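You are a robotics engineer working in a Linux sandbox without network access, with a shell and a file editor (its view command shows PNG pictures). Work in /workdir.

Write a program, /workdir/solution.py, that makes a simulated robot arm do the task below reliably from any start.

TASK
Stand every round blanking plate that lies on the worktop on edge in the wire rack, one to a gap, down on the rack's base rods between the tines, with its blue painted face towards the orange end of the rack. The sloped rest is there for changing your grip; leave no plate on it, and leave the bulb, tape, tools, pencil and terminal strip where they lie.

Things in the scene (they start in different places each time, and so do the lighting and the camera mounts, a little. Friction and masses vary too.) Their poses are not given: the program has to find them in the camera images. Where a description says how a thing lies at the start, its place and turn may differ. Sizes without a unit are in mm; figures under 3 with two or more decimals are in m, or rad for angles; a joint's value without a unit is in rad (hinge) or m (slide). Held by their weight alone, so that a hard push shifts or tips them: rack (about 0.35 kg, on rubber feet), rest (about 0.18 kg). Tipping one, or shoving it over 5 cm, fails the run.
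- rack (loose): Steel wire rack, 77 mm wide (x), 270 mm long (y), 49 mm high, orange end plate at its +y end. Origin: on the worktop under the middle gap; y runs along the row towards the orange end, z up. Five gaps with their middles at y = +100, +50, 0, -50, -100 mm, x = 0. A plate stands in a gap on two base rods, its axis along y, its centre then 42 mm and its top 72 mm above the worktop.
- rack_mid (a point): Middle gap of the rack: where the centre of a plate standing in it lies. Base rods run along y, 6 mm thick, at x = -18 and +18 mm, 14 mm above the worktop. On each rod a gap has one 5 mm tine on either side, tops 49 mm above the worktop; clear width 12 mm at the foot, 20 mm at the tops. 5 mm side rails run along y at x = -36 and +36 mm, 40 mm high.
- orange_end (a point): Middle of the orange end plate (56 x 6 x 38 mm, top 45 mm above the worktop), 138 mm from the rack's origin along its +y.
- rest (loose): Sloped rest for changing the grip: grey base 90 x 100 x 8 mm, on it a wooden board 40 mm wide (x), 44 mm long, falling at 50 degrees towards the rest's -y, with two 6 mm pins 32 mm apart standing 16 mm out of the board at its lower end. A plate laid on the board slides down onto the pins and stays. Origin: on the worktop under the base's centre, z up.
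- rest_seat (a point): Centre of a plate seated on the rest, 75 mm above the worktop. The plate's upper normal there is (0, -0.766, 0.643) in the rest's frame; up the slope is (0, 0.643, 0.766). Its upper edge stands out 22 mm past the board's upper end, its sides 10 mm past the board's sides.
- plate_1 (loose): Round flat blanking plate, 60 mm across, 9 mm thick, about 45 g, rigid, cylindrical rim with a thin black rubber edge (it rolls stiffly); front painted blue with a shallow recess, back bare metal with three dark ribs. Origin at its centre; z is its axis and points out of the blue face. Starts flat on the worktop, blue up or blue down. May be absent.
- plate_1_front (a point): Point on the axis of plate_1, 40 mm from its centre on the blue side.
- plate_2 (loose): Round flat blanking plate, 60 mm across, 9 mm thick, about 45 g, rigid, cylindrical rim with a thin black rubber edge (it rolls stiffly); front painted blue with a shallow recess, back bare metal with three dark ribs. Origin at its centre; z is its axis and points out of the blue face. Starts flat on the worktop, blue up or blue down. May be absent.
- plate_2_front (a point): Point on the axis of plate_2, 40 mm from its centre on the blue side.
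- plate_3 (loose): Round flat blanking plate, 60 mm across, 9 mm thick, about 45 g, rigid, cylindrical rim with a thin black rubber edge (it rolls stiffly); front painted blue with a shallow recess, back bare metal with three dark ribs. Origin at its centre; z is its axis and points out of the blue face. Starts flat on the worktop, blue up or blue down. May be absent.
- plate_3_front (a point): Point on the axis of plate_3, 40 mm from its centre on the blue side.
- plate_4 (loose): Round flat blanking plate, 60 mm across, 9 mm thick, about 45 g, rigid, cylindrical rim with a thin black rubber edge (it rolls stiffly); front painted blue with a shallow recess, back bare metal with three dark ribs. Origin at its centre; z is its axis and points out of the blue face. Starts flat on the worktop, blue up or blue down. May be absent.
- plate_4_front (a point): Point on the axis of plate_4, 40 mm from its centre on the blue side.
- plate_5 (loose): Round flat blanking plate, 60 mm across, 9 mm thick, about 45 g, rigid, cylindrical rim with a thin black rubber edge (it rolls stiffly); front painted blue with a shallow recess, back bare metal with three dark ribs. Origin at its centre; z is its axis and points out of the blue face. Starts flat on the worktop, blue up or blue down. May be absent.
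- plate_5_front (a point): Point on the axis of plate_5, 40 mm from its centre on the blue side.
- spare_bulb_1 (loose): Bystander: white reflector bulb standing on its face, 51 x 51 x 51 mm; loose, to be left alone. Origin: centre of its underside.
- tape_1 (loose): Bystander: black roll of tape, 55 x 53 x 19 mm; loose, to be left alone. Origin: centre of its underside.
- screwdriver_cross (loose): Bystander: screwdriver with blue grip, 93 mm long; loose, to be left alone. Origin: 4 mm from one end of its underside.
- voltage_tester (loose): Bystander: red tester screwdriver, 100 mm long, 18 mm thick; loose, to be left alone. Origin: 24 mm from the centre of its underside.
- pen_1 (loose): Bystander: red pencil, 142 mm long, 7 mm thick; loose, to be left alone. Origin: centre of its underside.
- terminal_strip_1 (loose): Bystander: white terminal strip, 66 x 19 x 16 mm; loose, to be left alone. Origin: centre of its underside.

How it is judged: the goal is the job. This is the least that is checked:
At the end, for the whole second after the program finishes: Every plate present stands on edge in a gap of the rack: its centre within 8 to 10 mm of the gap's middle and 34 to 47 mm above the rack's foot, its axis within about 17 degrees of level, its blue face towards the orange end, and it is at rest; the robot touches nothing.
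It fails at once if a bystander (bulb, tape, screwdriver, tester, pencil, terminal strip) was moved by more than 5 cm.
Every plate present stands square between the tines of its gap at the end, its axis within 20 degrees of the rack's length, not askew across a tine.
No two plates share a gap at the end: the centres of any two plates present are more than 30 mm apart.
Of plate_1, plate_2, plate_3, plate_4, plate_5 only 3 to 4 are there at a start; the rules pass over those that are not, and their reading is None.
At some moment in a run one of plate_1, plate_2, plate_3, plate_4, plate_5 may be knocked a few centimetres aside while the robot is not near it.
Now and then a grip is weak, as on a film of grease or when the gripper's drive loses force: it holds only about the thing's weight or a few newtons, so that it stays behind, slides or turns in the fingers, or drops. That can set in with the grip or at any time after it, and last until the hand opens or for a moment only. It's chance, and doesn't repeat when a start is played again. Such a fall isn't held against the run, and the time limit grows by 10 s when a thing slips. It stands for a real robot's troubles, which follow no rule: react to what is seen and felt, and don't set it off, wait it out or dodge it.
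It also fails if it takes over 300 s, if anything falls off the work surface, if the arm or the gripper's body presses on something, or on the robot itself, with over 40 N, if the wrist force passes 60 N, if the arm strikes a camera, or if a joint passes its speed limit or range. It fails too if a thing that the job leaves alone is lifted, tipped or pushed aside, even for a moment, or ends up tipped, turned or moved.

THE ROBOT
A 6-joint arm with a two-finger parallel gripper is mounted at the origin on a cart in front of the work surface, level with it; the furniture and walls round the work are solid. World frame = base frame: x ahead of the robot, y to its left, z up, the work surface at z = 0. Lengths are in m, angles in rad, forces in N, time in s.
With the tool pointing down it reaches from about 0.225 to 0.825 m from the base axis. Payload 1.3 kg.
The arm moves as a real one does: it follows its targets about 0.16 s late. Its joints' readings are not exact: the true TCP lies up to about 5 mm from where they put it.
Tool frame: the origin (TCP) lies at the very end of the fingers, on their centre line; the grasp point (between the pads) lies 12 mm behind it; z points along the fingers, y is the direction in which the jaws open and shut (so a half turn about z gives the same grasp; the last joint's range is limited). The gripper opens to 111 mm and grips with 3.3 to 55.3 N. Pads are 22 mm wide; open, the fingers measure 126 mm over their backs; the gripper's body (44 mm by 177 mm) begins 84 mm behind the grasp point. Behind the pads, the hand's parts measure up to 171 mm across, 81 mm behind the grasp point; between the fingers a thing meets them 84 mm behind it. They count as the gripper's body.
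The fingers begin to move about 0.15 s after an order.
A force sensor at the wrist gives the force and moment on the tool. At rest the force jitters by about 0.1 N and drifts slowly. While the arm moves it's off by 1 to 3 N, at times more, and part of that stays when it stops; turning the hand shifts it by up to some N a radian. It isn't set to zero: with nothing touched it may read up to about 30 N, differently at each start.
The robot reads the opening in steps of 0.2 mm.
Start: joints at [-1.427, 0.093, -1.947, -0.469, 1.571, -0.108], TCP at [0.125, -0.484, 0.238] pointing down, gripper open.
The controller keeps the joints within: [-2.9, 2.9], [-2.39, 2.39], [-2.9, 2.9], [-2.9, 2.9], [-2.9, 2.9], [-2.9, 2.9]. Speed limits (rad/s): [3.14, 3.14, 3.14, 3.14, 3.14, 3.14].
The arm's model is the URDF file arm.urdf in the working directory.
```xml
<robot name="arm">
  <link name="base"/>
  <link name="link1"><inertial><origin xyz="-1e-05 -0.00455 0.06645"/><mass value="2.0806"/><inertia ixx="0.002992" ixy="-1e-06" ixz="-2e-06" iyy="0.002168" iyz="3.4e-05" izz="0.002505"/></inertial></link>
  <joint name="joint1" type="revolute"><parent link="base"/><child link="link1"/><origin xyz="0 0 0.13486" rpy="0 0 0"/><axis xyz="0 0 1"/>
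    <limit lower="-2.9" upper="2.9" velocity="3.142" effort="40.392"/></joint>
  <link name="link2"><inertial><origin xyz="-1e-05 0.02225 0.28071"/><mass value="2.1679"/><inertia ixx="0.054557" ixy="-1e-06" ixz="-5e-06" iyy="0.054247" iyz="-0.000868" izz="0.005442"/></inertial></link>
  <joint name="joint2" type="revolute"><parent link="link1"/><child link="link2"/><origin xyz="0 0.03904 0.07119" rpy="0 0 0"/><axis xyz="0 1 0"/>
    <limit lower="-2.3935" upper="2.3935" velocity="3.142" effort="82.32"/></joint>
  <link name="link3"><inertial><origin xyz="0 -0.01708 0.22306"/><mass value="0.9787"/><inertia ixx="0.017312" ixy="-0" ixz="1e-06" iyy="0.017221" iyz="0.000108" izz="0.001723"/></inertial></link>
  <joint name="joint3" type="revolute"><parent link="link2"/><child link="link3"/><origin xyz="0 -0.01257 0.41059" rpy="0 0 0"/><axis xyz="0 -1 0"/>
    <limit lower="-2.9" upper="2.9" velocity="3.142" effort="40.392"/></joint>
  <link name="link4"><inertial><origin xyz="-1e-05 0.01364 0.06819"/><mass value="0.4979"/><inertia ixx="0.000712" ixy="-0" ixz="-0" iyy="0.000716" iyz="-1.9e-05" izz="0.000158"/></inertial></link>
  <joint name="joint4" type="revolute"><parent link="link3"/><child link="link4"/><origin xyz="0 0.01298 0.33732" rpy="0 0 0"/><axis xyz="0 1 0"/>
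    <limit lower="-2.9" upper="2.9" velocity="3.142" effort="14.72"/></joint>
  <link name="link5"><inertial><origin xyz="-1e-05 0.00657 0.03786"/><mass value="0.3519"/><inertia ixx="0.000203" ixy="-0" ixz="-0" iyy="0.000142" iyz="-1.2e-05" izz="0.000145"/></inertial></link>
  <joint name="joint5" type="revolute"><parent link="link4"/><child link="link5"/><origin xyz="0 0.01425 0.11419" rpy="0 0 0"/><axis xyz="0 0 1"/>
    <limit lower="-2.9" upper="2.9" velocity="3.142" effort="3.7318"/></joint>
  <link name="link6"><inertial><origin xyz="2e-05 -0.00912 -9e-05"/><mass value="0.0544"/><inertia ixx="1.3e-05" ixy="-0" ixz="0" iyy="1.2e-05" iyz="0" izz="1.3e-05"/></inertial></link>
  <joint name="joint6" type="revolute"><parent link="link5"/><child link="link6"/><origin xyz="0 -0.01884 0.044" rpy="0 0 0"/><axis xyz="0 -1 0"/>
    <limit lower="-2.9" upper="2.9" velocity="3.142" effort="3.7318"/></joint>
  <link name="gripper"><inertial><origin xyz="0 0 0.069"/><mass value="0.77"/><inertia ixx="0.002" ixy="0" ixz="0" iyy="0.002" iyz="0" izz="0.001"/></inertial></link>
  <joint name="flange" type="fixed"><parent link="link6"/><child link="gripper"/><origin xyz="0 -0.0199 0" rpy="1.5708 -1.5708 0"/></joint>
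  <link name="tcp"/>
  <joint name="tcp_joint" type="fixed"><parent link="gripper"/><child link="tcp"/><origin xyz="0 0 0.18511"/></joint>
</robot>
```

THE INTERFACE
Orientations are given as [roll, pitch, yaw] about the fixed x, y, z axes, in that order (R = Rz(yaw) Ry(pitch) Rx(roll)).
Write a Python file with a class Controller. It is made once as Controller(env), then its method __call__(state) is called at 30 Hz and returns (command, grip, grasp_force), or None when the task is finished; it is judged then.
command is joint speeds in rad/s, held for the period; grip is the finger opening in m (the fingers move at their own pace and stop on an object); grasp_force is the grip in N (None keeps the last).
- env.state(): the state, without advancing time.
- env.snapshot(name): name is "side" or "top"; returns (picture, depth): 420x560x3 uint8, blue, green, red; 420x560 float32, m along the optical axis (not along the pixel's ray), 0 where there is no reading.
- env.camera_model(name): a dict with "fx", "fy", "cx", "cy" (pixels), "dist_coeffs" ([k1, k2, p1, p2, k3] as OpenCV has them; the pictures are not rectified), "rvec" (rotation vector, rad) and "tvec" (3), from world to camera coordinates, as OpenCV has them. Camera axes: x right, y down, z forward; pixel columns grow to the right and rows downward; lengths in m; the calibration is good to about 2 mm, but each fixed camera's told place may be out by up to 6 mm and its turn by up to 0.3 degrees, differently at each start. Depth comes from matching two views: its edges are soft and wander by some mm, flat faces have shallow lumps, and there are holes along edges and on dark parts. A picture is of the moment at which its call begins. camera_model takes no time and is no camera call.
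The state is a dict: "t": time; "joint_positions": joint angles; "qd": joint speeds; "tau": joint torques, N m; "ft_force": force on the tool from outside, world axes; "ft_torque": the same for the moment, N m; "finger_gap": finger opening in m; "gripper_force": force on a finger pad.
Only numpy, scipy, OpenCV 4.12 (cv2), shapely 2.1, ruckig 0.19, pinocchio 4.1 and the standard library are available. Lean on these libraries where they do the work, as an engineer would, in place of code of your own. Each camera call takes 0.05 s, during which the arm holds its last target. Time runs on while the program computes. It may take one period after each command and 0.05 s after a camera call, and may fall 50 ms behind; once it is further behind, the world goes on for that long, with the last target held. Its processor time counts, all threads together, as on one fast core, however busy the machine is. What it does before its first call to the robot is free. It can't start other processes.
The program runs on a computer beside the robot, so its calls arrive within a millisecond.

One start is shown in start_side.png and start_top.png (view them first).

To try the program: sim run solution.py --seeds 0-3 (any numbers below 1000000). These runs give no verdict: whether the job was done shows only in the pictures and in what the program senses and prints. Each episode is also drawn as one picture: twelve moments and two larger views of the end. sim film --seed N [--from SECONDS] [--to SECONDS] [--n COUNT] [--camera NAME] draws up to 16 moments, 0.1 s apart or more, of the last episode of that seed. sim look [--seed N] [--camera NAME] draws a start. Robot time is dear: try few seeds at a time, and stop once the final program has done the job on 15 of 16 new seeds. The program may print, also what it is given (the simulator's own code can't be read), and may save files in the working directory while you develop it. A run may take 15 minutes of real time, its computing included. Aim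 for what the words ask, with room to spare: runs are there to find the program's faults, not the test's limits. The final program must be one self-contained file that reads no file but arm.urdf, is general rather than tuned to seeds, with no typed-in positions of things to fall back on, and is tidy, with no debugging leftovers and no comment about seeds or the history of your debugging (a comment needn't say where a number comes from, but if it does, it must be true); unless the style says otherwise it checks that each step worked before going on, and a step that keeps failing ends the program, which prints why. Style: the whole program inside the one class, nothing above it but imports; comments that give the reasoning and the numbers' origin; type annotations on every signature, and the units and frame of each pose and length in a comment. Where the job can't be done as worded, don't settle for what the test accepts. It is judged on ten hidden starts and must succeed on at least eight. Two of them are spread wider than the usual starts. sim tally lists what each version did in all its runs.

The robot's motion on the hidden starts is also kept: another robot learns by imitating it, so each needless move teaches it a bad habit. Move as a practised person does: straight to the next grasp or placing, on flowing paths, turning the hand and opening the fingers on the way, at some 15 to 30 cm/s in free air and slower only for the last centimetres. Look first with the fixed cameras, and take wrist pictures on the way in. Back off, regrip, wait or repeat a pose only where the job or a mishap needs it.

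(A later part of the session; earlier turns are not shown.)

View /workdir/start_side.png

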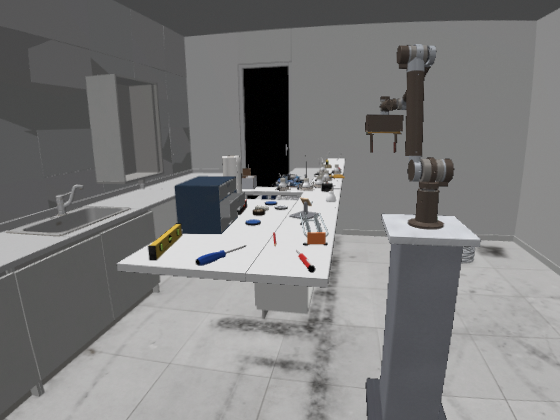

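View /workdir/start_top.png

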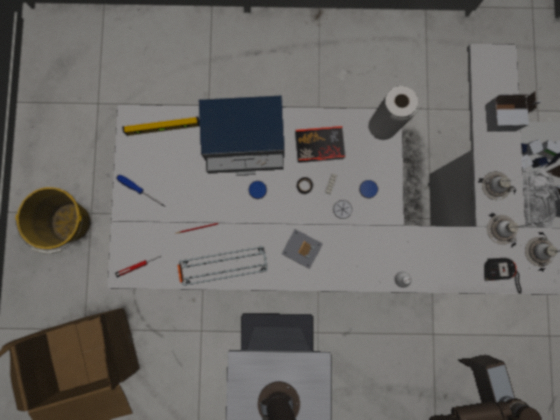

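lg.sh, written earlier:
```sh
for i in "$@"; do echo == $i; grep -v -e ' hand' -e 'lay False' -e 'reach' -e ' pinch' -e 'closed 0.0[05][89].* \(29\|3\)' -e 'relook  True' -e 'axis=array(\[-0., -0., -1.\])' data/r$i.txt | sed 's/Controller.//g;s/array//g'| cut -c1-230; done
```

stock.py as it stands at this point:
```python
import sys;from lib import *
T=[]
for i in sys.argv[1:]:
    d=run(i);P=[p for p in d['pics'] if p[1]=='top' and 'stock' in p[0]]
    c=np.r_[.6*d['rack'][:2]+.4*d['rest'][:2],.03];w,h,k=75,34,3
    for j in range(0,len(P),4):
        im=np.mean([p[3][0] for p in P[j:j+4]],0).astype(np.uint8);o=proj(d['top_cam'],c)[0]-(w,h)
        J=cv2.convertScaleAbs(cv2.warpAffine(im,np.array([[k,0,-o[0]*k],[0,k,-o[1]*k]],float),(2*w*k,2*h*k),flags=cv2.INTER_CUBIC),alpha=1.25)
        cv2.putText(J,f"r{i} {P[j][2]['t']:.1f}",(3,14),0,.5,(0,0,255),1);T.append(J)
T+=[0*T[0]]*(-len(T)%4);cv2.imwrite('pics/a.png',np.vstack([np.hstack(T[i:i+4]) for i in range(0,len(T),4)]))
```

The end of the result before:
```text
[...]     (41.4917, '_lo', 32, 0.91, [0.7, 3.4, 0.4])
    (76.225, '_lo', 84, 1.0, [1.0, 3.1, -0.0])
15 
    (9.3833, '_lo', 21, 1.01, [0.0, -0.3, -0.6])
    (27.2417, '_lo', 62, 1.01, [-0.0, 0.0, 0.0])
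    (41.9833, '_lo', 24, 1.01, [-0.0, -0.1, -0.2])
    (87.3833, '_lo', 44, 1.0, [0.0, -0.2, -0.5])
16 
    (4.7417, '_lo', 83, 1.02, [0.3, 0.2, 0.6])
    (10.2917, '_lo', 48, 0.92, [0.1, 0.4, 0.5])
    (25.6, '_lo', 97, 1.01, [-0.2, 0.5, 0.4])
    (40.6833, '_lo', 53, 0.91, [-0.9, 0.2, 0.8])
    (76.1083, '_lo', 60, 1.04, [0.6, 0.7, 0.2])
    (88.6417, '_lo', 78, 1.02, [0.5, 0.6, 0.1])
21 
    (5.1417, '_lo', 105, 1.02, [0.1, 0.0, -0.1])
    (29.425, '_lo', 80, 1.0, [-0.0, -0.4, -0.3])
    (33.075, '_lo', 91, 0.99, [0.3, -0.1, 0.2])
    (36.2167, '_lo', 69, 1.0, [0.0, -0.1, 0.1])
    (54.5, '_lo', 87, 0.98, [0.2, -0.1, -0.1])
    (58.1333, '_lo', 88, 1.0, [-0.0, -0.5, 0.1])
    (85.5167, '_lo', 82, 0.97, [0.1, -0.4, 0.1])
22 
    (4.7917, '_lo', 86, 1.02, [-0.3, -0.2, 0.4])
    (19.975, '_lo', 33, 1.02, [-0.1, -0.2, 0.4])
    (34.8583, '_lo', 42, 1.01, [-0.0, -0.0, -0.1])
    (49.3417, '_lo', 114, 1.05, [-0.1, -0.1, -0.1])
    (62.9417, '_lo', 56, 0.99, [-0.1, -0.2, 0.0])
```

```bash
cd /workdir && cat drops.txt; md5sum solution.py; sim run dev.py --seeds 2006 2>&1 | tail -8; sh lg.sh 23
```

```text
{}
9beb3e07b9deafb072e7451aecc24609  solution.py
seed 2006: ran (65.02 s, 0.78 s of it while the program computed)
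  peaks (forces smoothed over 0.04 s; joint_speed as a share of its limit): {'wrist_N': 10.47, 'joint_speed': 0.66}
  printed:
    done: 4 plates stand in the rack
    log 23 [-0.0043  0.      0.0003  0.0002  0.003  -0.002   0.0029 -0.0004  0.0039 -0.0004  0.0003]
seed 2006 drawn, picture: /workdir/pics/film_65_2006.png
1 run
== 23
0.00 rest [0.4802 0.0853 0.3169] 4.960674285888672 rack [ 0.615   0.1508 -0.0739] 40.43204116821289
0.00 plates [(([ 0.4814, -0.256 ]), True), (([ 0.5115, -0.0859]), True), (([ 0.5119, -0.3691]), False), (([ 0.6227, -0.1312]), False)]
4.63 touch True True -0.0017 -0.0012
5.10 refit [-0.0002  0.0001 -0.0011] 1.04 1
9.00 refit [0.0001 0.0001 0.0007] 1.01 1
9.53 seated [-0.0007  0.0022] -890.81
12.35 rest hidden
15.82 stand 0.0059
19.38 touch False False 0.0002 0.0016
19.65 refit [ 0.0002 -0.0004  0.0005] 1.01 1
22.58 refit [ 0.0007 -0.0002  0.0014] 1.01 1
23.12 seated [0.0013 0.002 ] -1181.64
25.93 rest hidden
30.43 stand 0.0
34.83 touch False False 0.0003 0.0017
35.10 refit [0.0002 0.0008 0.0024] 1.02 1
38.60 refit [-0.     -0.     -0.0003] 1.04 1
39.13 seated [-0.0006  0.0016] -1269.07
41.88 rest hidden
46.45 stand 0.0
49.98 touch False False 0.0 0.0017
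50.25 refit [ 0.     -0.0001  0.0019] 1.0 1
53.48 refit [ 0.     -0.0004  0.0021] 1.05 1
54.02 seated [-0.0014  0.0018] -825.41
56.83 rest hidden
60.40 stand 0.0022
63.18 refit [ 0.     -0.0001 -0.0005] 1.0 1
63.18 refit [-0.      0.0001 -0.0039] 1.09 1
63.18 seated [ 0.055  -0.1433] 0.0
63.18 stock [0.05, 0.1, 0.0, -0.05] [-0.1] []
```

```bash
cd /workdir && sim run solution.py --seeds 3000-3007 2>&1 | tee final2.txt
```

```text
seed 3000: ran (62.85 s, 0.57 s of it while the program computed)
  peaks (forces smoothed over 0.04 s; joint_speed as a share of its limit): {'wrist_N': 5.83, 'joint_speed': 0.66}
  printed:
    done: 4 plates stand in the rack
seed 3001: ran (64.93 s, 0.62 s of it while the program computed)
  peaks (forces smoothed over 0.04 s; joint_speed as a share of its limit): {'wrist_N': 3.58, 'joint_speed': 0.66}
  printed:
    done: 4 plates stand in the rack
seed 3002: ran (51.53 s, 0.53 s of it while the program computed)
  peaks (forces smoothed over 0.04 s; joint_speed as a share of its limit): {'wrist_N': 11.64, 'joint_speed': 0.66}
  printed:
    11.6 s: the grip feels weak; gripping again
    43.1 s: the grip feels weak; gripping again
    done: 3 plates stand in the rack
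seed 3003: ran (64.83 s, 0.68 s of it while the program computed)
  peaks (forces smoothed over 0.04 s; joint_speed as a share of its limit): {'wrist_N': 9.8, 'joint_speed': 0.66}
  printed:
    done: 4 plates stand in the rack
seed 3004: ran (51.69 s, 1.51 s of it while the program computed)
  peaks (forces smoothed over 0.04 s; joint_speed as a share of its limit): {'wrist_N': 10.1, 'joint_speed': 0.66}
  printed:
    done: 3 plates stand in the rack
seed 3005: ran (50.83 s, 0.57 s of it while the program computed)
  peaks (forces smoothed over 0.04 s; joint_speed as a share of its limit): {'wrist_N': 4.96, 'joint_speed': 0.66}
  printed:
    done: 3 plates stand in the rack
seed 3006: ran (51.16 s, 0.51 s of it while the program computed)
  peaks (forces smoothed over 0.04 s; joint_speed as a share of its limit): {'wrist_N': 4.76, 'joint_speed': 0.66}
  printed:
    12.2 s: the grip feels weak; gripping again
    done: 3 plates stand in the rack
seed 3007: ran (51.27 s, 0.48 s of it while the program computed)
  peaks (forces smoothed over 0.04 s; joint_speed as a share of its limit): {'wrist_N': 5.08, 'joint_speed': 0.66}
  printed:
    5.1 s: the grip feels weak; gripping again
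    done: 3 plates stand in the rack
seed 3000 drawn, picture: /workdir/pics/film_73_3000.png
seed 3001 drawn, picture: /workdir/pics/film_73_3001.png
seed 3002 drawn, picture: /workdir/pics/film_73_3002.png
seed 3003 drawn, picture: /workdir/pics/film_73_3003.png
seed 3004 drawn, picture: /workdir/pics/film_73_3004.png
seed 3005 drawn, picture: /workdir/pics/film_73_3005.png
seed 3006 drawn, picture: /workdir/pics/film_73_3006.png
seed 3007 drawn, picture: /workdir/pics/film_73_3007.png
8 run
```

```bash
cd /workdir && cat > ends.py <<'E'
import cv2,numpy as np,sys,glob
rows=[]
for s in sys.argv[1:]:
    im=cv2.imread(sorted(glob.glob(f'pics/film_*_{s}.png'))[-1])
    a=cv2.resize(im[815:1005,110:470],None,fx=1.3,fy=1.3,interpolation=cv2.INTER_CUBIC)
    b=cv2.resize(im[850:990,790:990],(353,247),interpolation=cv2.INTER_CUBIC)
    r=np.hstack([a[:247],b]);cv2.putText(r,s,(5,20),0,0.7,(0,0,255),2);rows.append(r)
cv2.imwrite('pics/a.png',np.vstack([np.hstack(rows[i:i+2]) for i in range(0,len(rows),2)]))
E
python3 ends.py 3000 3001 3002 3003 3004 3005 3006 3007
```

View /workdir/pics/a.png

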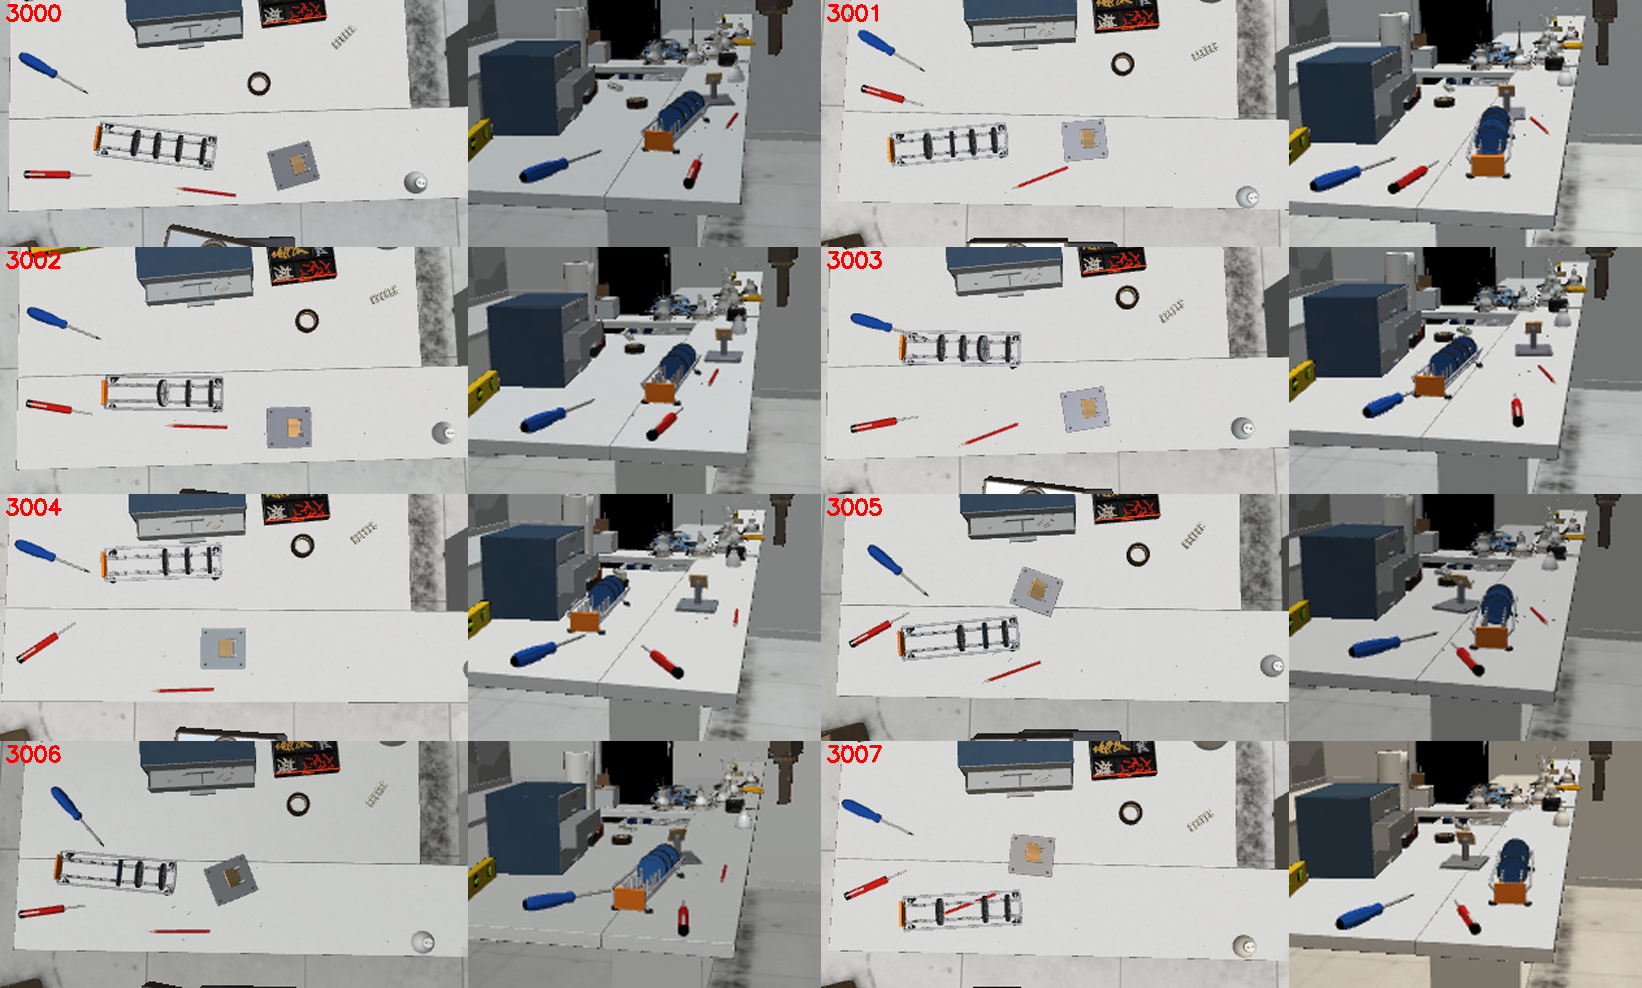

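```bash
cd /workdir && sim run solution.py --seeds 3008-3015 2>&1 | tee final3.txt | grep -v drawn; sim look --seed 3007 --camera top; python3 -c "
import cv2,glob,os
f=max(glob.glob('pics/*'),key=os.path.getmtime);print(f,cv2.imread(f).shape)"
```

```text
seed 3008: ran (65.53 s, 0.38 s of it while the program computed)
  peaks (forces smoothed over 0.04 s; joint_speed as a share of its limit): {'wrist_N': 10.86, 'joint_speed': 0.66}
  printed:
    done: 4 plates stand in the rack
seed 3009: ran (65.6 s, 0.68 s of it while the program computed)
  peaks (forces smoothed over 0.04 s; joint_speed as a share of its limit): {'wrist_N': 10.7, 'joint_speed': 0.66}
  printed:
    done: 4 plates stand in the rack
seed 3010: ran (68.79 s, 0.88 s of it while the program computed)
  peaks (forces smoothed over 0.04 s; joint_speed as a share of its limit): {'wrist_N': 5.98, 'joint_speed': 0.66}
  printed:
    42.5 s: the grip feels weak; gripping again
    43.5 s: the grip feels weak; gripping again
    56.1 s: no gap is seen to be free
    done: 4 plates stand in the rack
seed 3011: ran (64.5 s, 0.47 s of it while the program computed)
  peaks (forces smoothed over 0.04 s; joint_speed as a share of its limit): {'wrist_N': 14.1, 'joint_speed': 0.66}
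  printed:
    41.1 s: the grip feels weak; gripping again
    done: 4 plates stand in the rack
seed 3012: ran (51.25 s, 0.55 s of it while the program computed)
  peaks (forces smoothed over 0.04 s; joint_speed as a share of its limit): {'wrist_N': 4.56, 'joint_speed': 0.66}
  printed:
    done: 3 plates stand in the rack
seed 3013: ran (65.82 s, 0.57 s of it while the program computed)
  peaks (forces smoothed over 0.04 s; joint_speed as a share of its limit): {'wrist_N': 8.66, 'joint_speed': 0.66}
  printed:
    done: 4 plates stand in the rack
seed 3014: ran (65.13 s, 0.51 s of it while the program computed)
  peaks (forces smoothed over 0.04 s; joint_speed as a share of its limit): {'wrist_N': 4.98, 'joint_speed': 0.66}
  printed:
    done: 4 plates stand in the rack
seed 3015: ran (65.29 s, 0.54 s of it while the program computed)
  peaks (forces smoothed over 0.04 s; joint_speed as a share of its limit): {'wrist_N': 12.5, 'joint_speed': 0.66}
  printed:
    done: 4 plates stand in the rack
8 run
picture: /workdir/pics/look_2.png
pics/look_2.png (420, 560, 3)
```

```bash
cd /workdir && python3 ends.py 3008 3009 3010 3011 3012 3013 3014 3015 && cp pics/a.png pics/b.png; for s in $(seq 3000 3015); do f=$(sim look --seed $s --camera top | awk '{print $2}'); cp $f pics/st_$s.png; done; python3 -c "
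import cv2,numpy as np,glob
t=[]
for s in range(3000,3016):
    e=cv2.imread(sorted(glob.glob(f'pics/film_*_{s}.png'))[-1])[675:,:600]
    a=cv2.resize(cv2.imread(f'pics/st_{s}.png'),(600,450),interpolation=cv2.INTER_CUBIC)
    g=[cv2.cvtColor(x,cv2.COLOR_BGR2GRAY).astype(float)[140:320,110:510] for x in (a,e)];g=[np.uint8(np.clip(x/np.median(x)*200,0,255)) for x in g]
    r=np.dstack([g[0],g[0],g[1]]).copy();cv2.putText(r,str(s),(5,15),0,0.5,(0,0,0),2);t.append(r)
cv2.imwrite('pics/a.png',np.vstack([np.hstack(t[i:i+4]) for i in range(0,16,4)]))"
```

View /workdir/pics/b.png

View /workdir/pics/a.png

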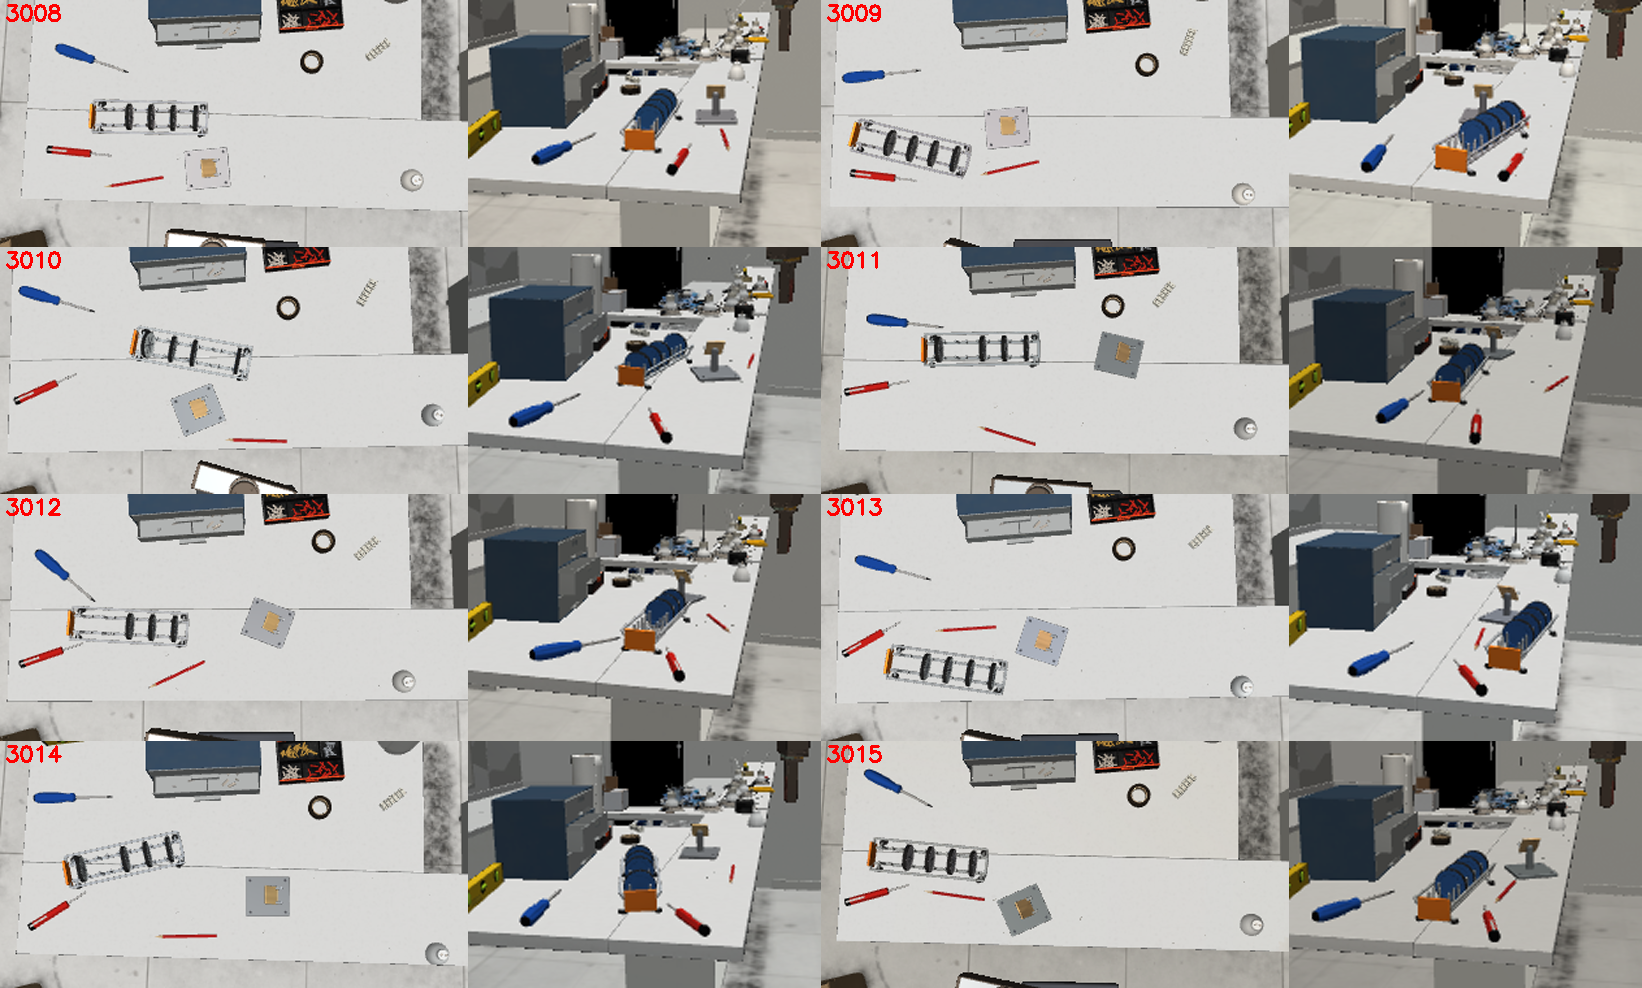

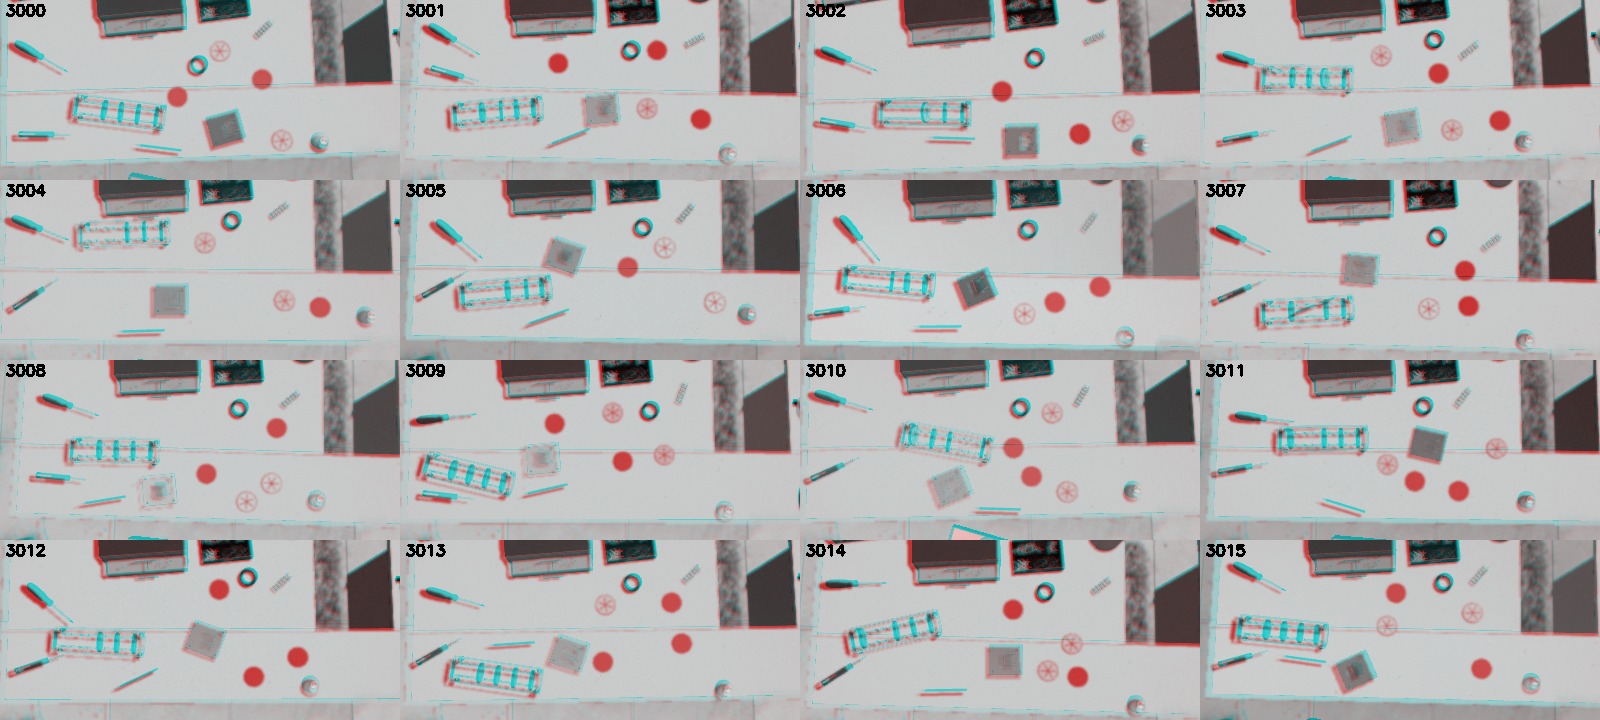

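```bash
cd /workdir && md5sum solution.py; grep -niE "dbg|seed|debug|open\(" solution.py; awk 'length>120' solution.py | wc -l; sed -n 1,12p solution.py; grep -cE "^(class|def|[A-Za-z_]+ =)" solution.py; sed -n '/def _grasp/,/gaps: list/p' solution.py; sim tally | tail -12
```

```text
9beb3e07b9deafb072e7451aecc24609  solution.py
0
import itertools
from dataclasses import dataclass
from typing import Any, Callable, Generator, Iterator, Optional, Sequence

import cv2
import numpy as np
import pinocchio as pin
import ruckig
from scipy import ndimage, optimize


class Controller:
1
    def _grasp(self, width: float, towards: np.ndarray, tolerance: float = 0.002) -> Generator[None, None, np.ndarray]:
        """Grips, checks that the fingers stop at `width` (m), and eases off towards a hand pose.
        If the pads' force gives way while the plate is still on its support, it grips afresh.
        Returns where the TCP was read (m, world) when the grip was taken."""
        opening, pose = self.opening, self.goal.copy()
        for _ in range(3):
            self.opening = 0.0
            yield from self._pause(0.25)
            picture = self._look()
            self._sight_hand(picture)
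            # The arm's edges would pass for the rest's. Its corners lie 21 pixels from its middle,
            # and the wrist sticks out of the arm's mask by up to 12.
            if self._clear_of_arm(picture.joints, self._placed(self.rest, np.zeros(3))) > 33:
                self._check_rest(picture)
            gaps: list[float] = []
version 3, dev.py: 1 runs, on seeds 0; peak wrist force 21 N, highest fall 2 mm, largest shift of a thing to be left alone 8 mm
version 4, dev.py: 6 runs, on seeds 1-6; peak wrist force 16 N, highest fall 2 mm, largest shift of a thing to be left alone 9 mm
version 5, dev.py: 3 runs, on seeds 10-12; peak wrist force 23 N, highest fall 79 mm, largest shift of a thing to be left alone 2 mm
version 6, dev.py: 4 runs, on seeds 13-16; peak wrist force 18 N, highest fall 53 mm, largest shift of a thing to be left alone 2 mm
version 7, probe.py: 24 runs, on seeds 100-123; peak wrist force 0 N, highest fall 0 mm, largest shift of a thing to be left alone 0 mm
version 8, dev.py: 3 runs, on seeds 17-19; peak wrist force 7 N, highest fall 79 mm, largest shift of a thing to be left alone 3 mm
version 9, dev.py: 4 runs, on seeds 102,109,114,119; peak wrist force 13 N, highest fall 2 mm, largest shift of a thing to be left alone 1 mm
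version 10, dev.py: 1 runs, on seeds 110; peak wrist force 9 N, highest fall 1 mm, largest shift of a thing to be left alone 1 mm
version 11, solution.py: 8 runs, on seeds 2000-2007; peak wrist force 17 N, highest fall 861 mm, largest shift of a thing to be left alone 5 mm
version 12, dev.py: 1 runs, on seeds 2006; peak wrist force 9 N, highest fall 2 mm, largest shift of a thing to be left alone 0 mm
version 13, dev.py: 1 runs, on seeds 2006; peak wrist force 10 N, highest fall 1 mm, largest shift of a thing to be left alone 1 mm
version 14, solution.py as it stands: 16 runs, on seeds 3000-3015; peak wrist force 14 N, highest fall 2 mm, largest shift of a thing to be left alone 2 mm
```

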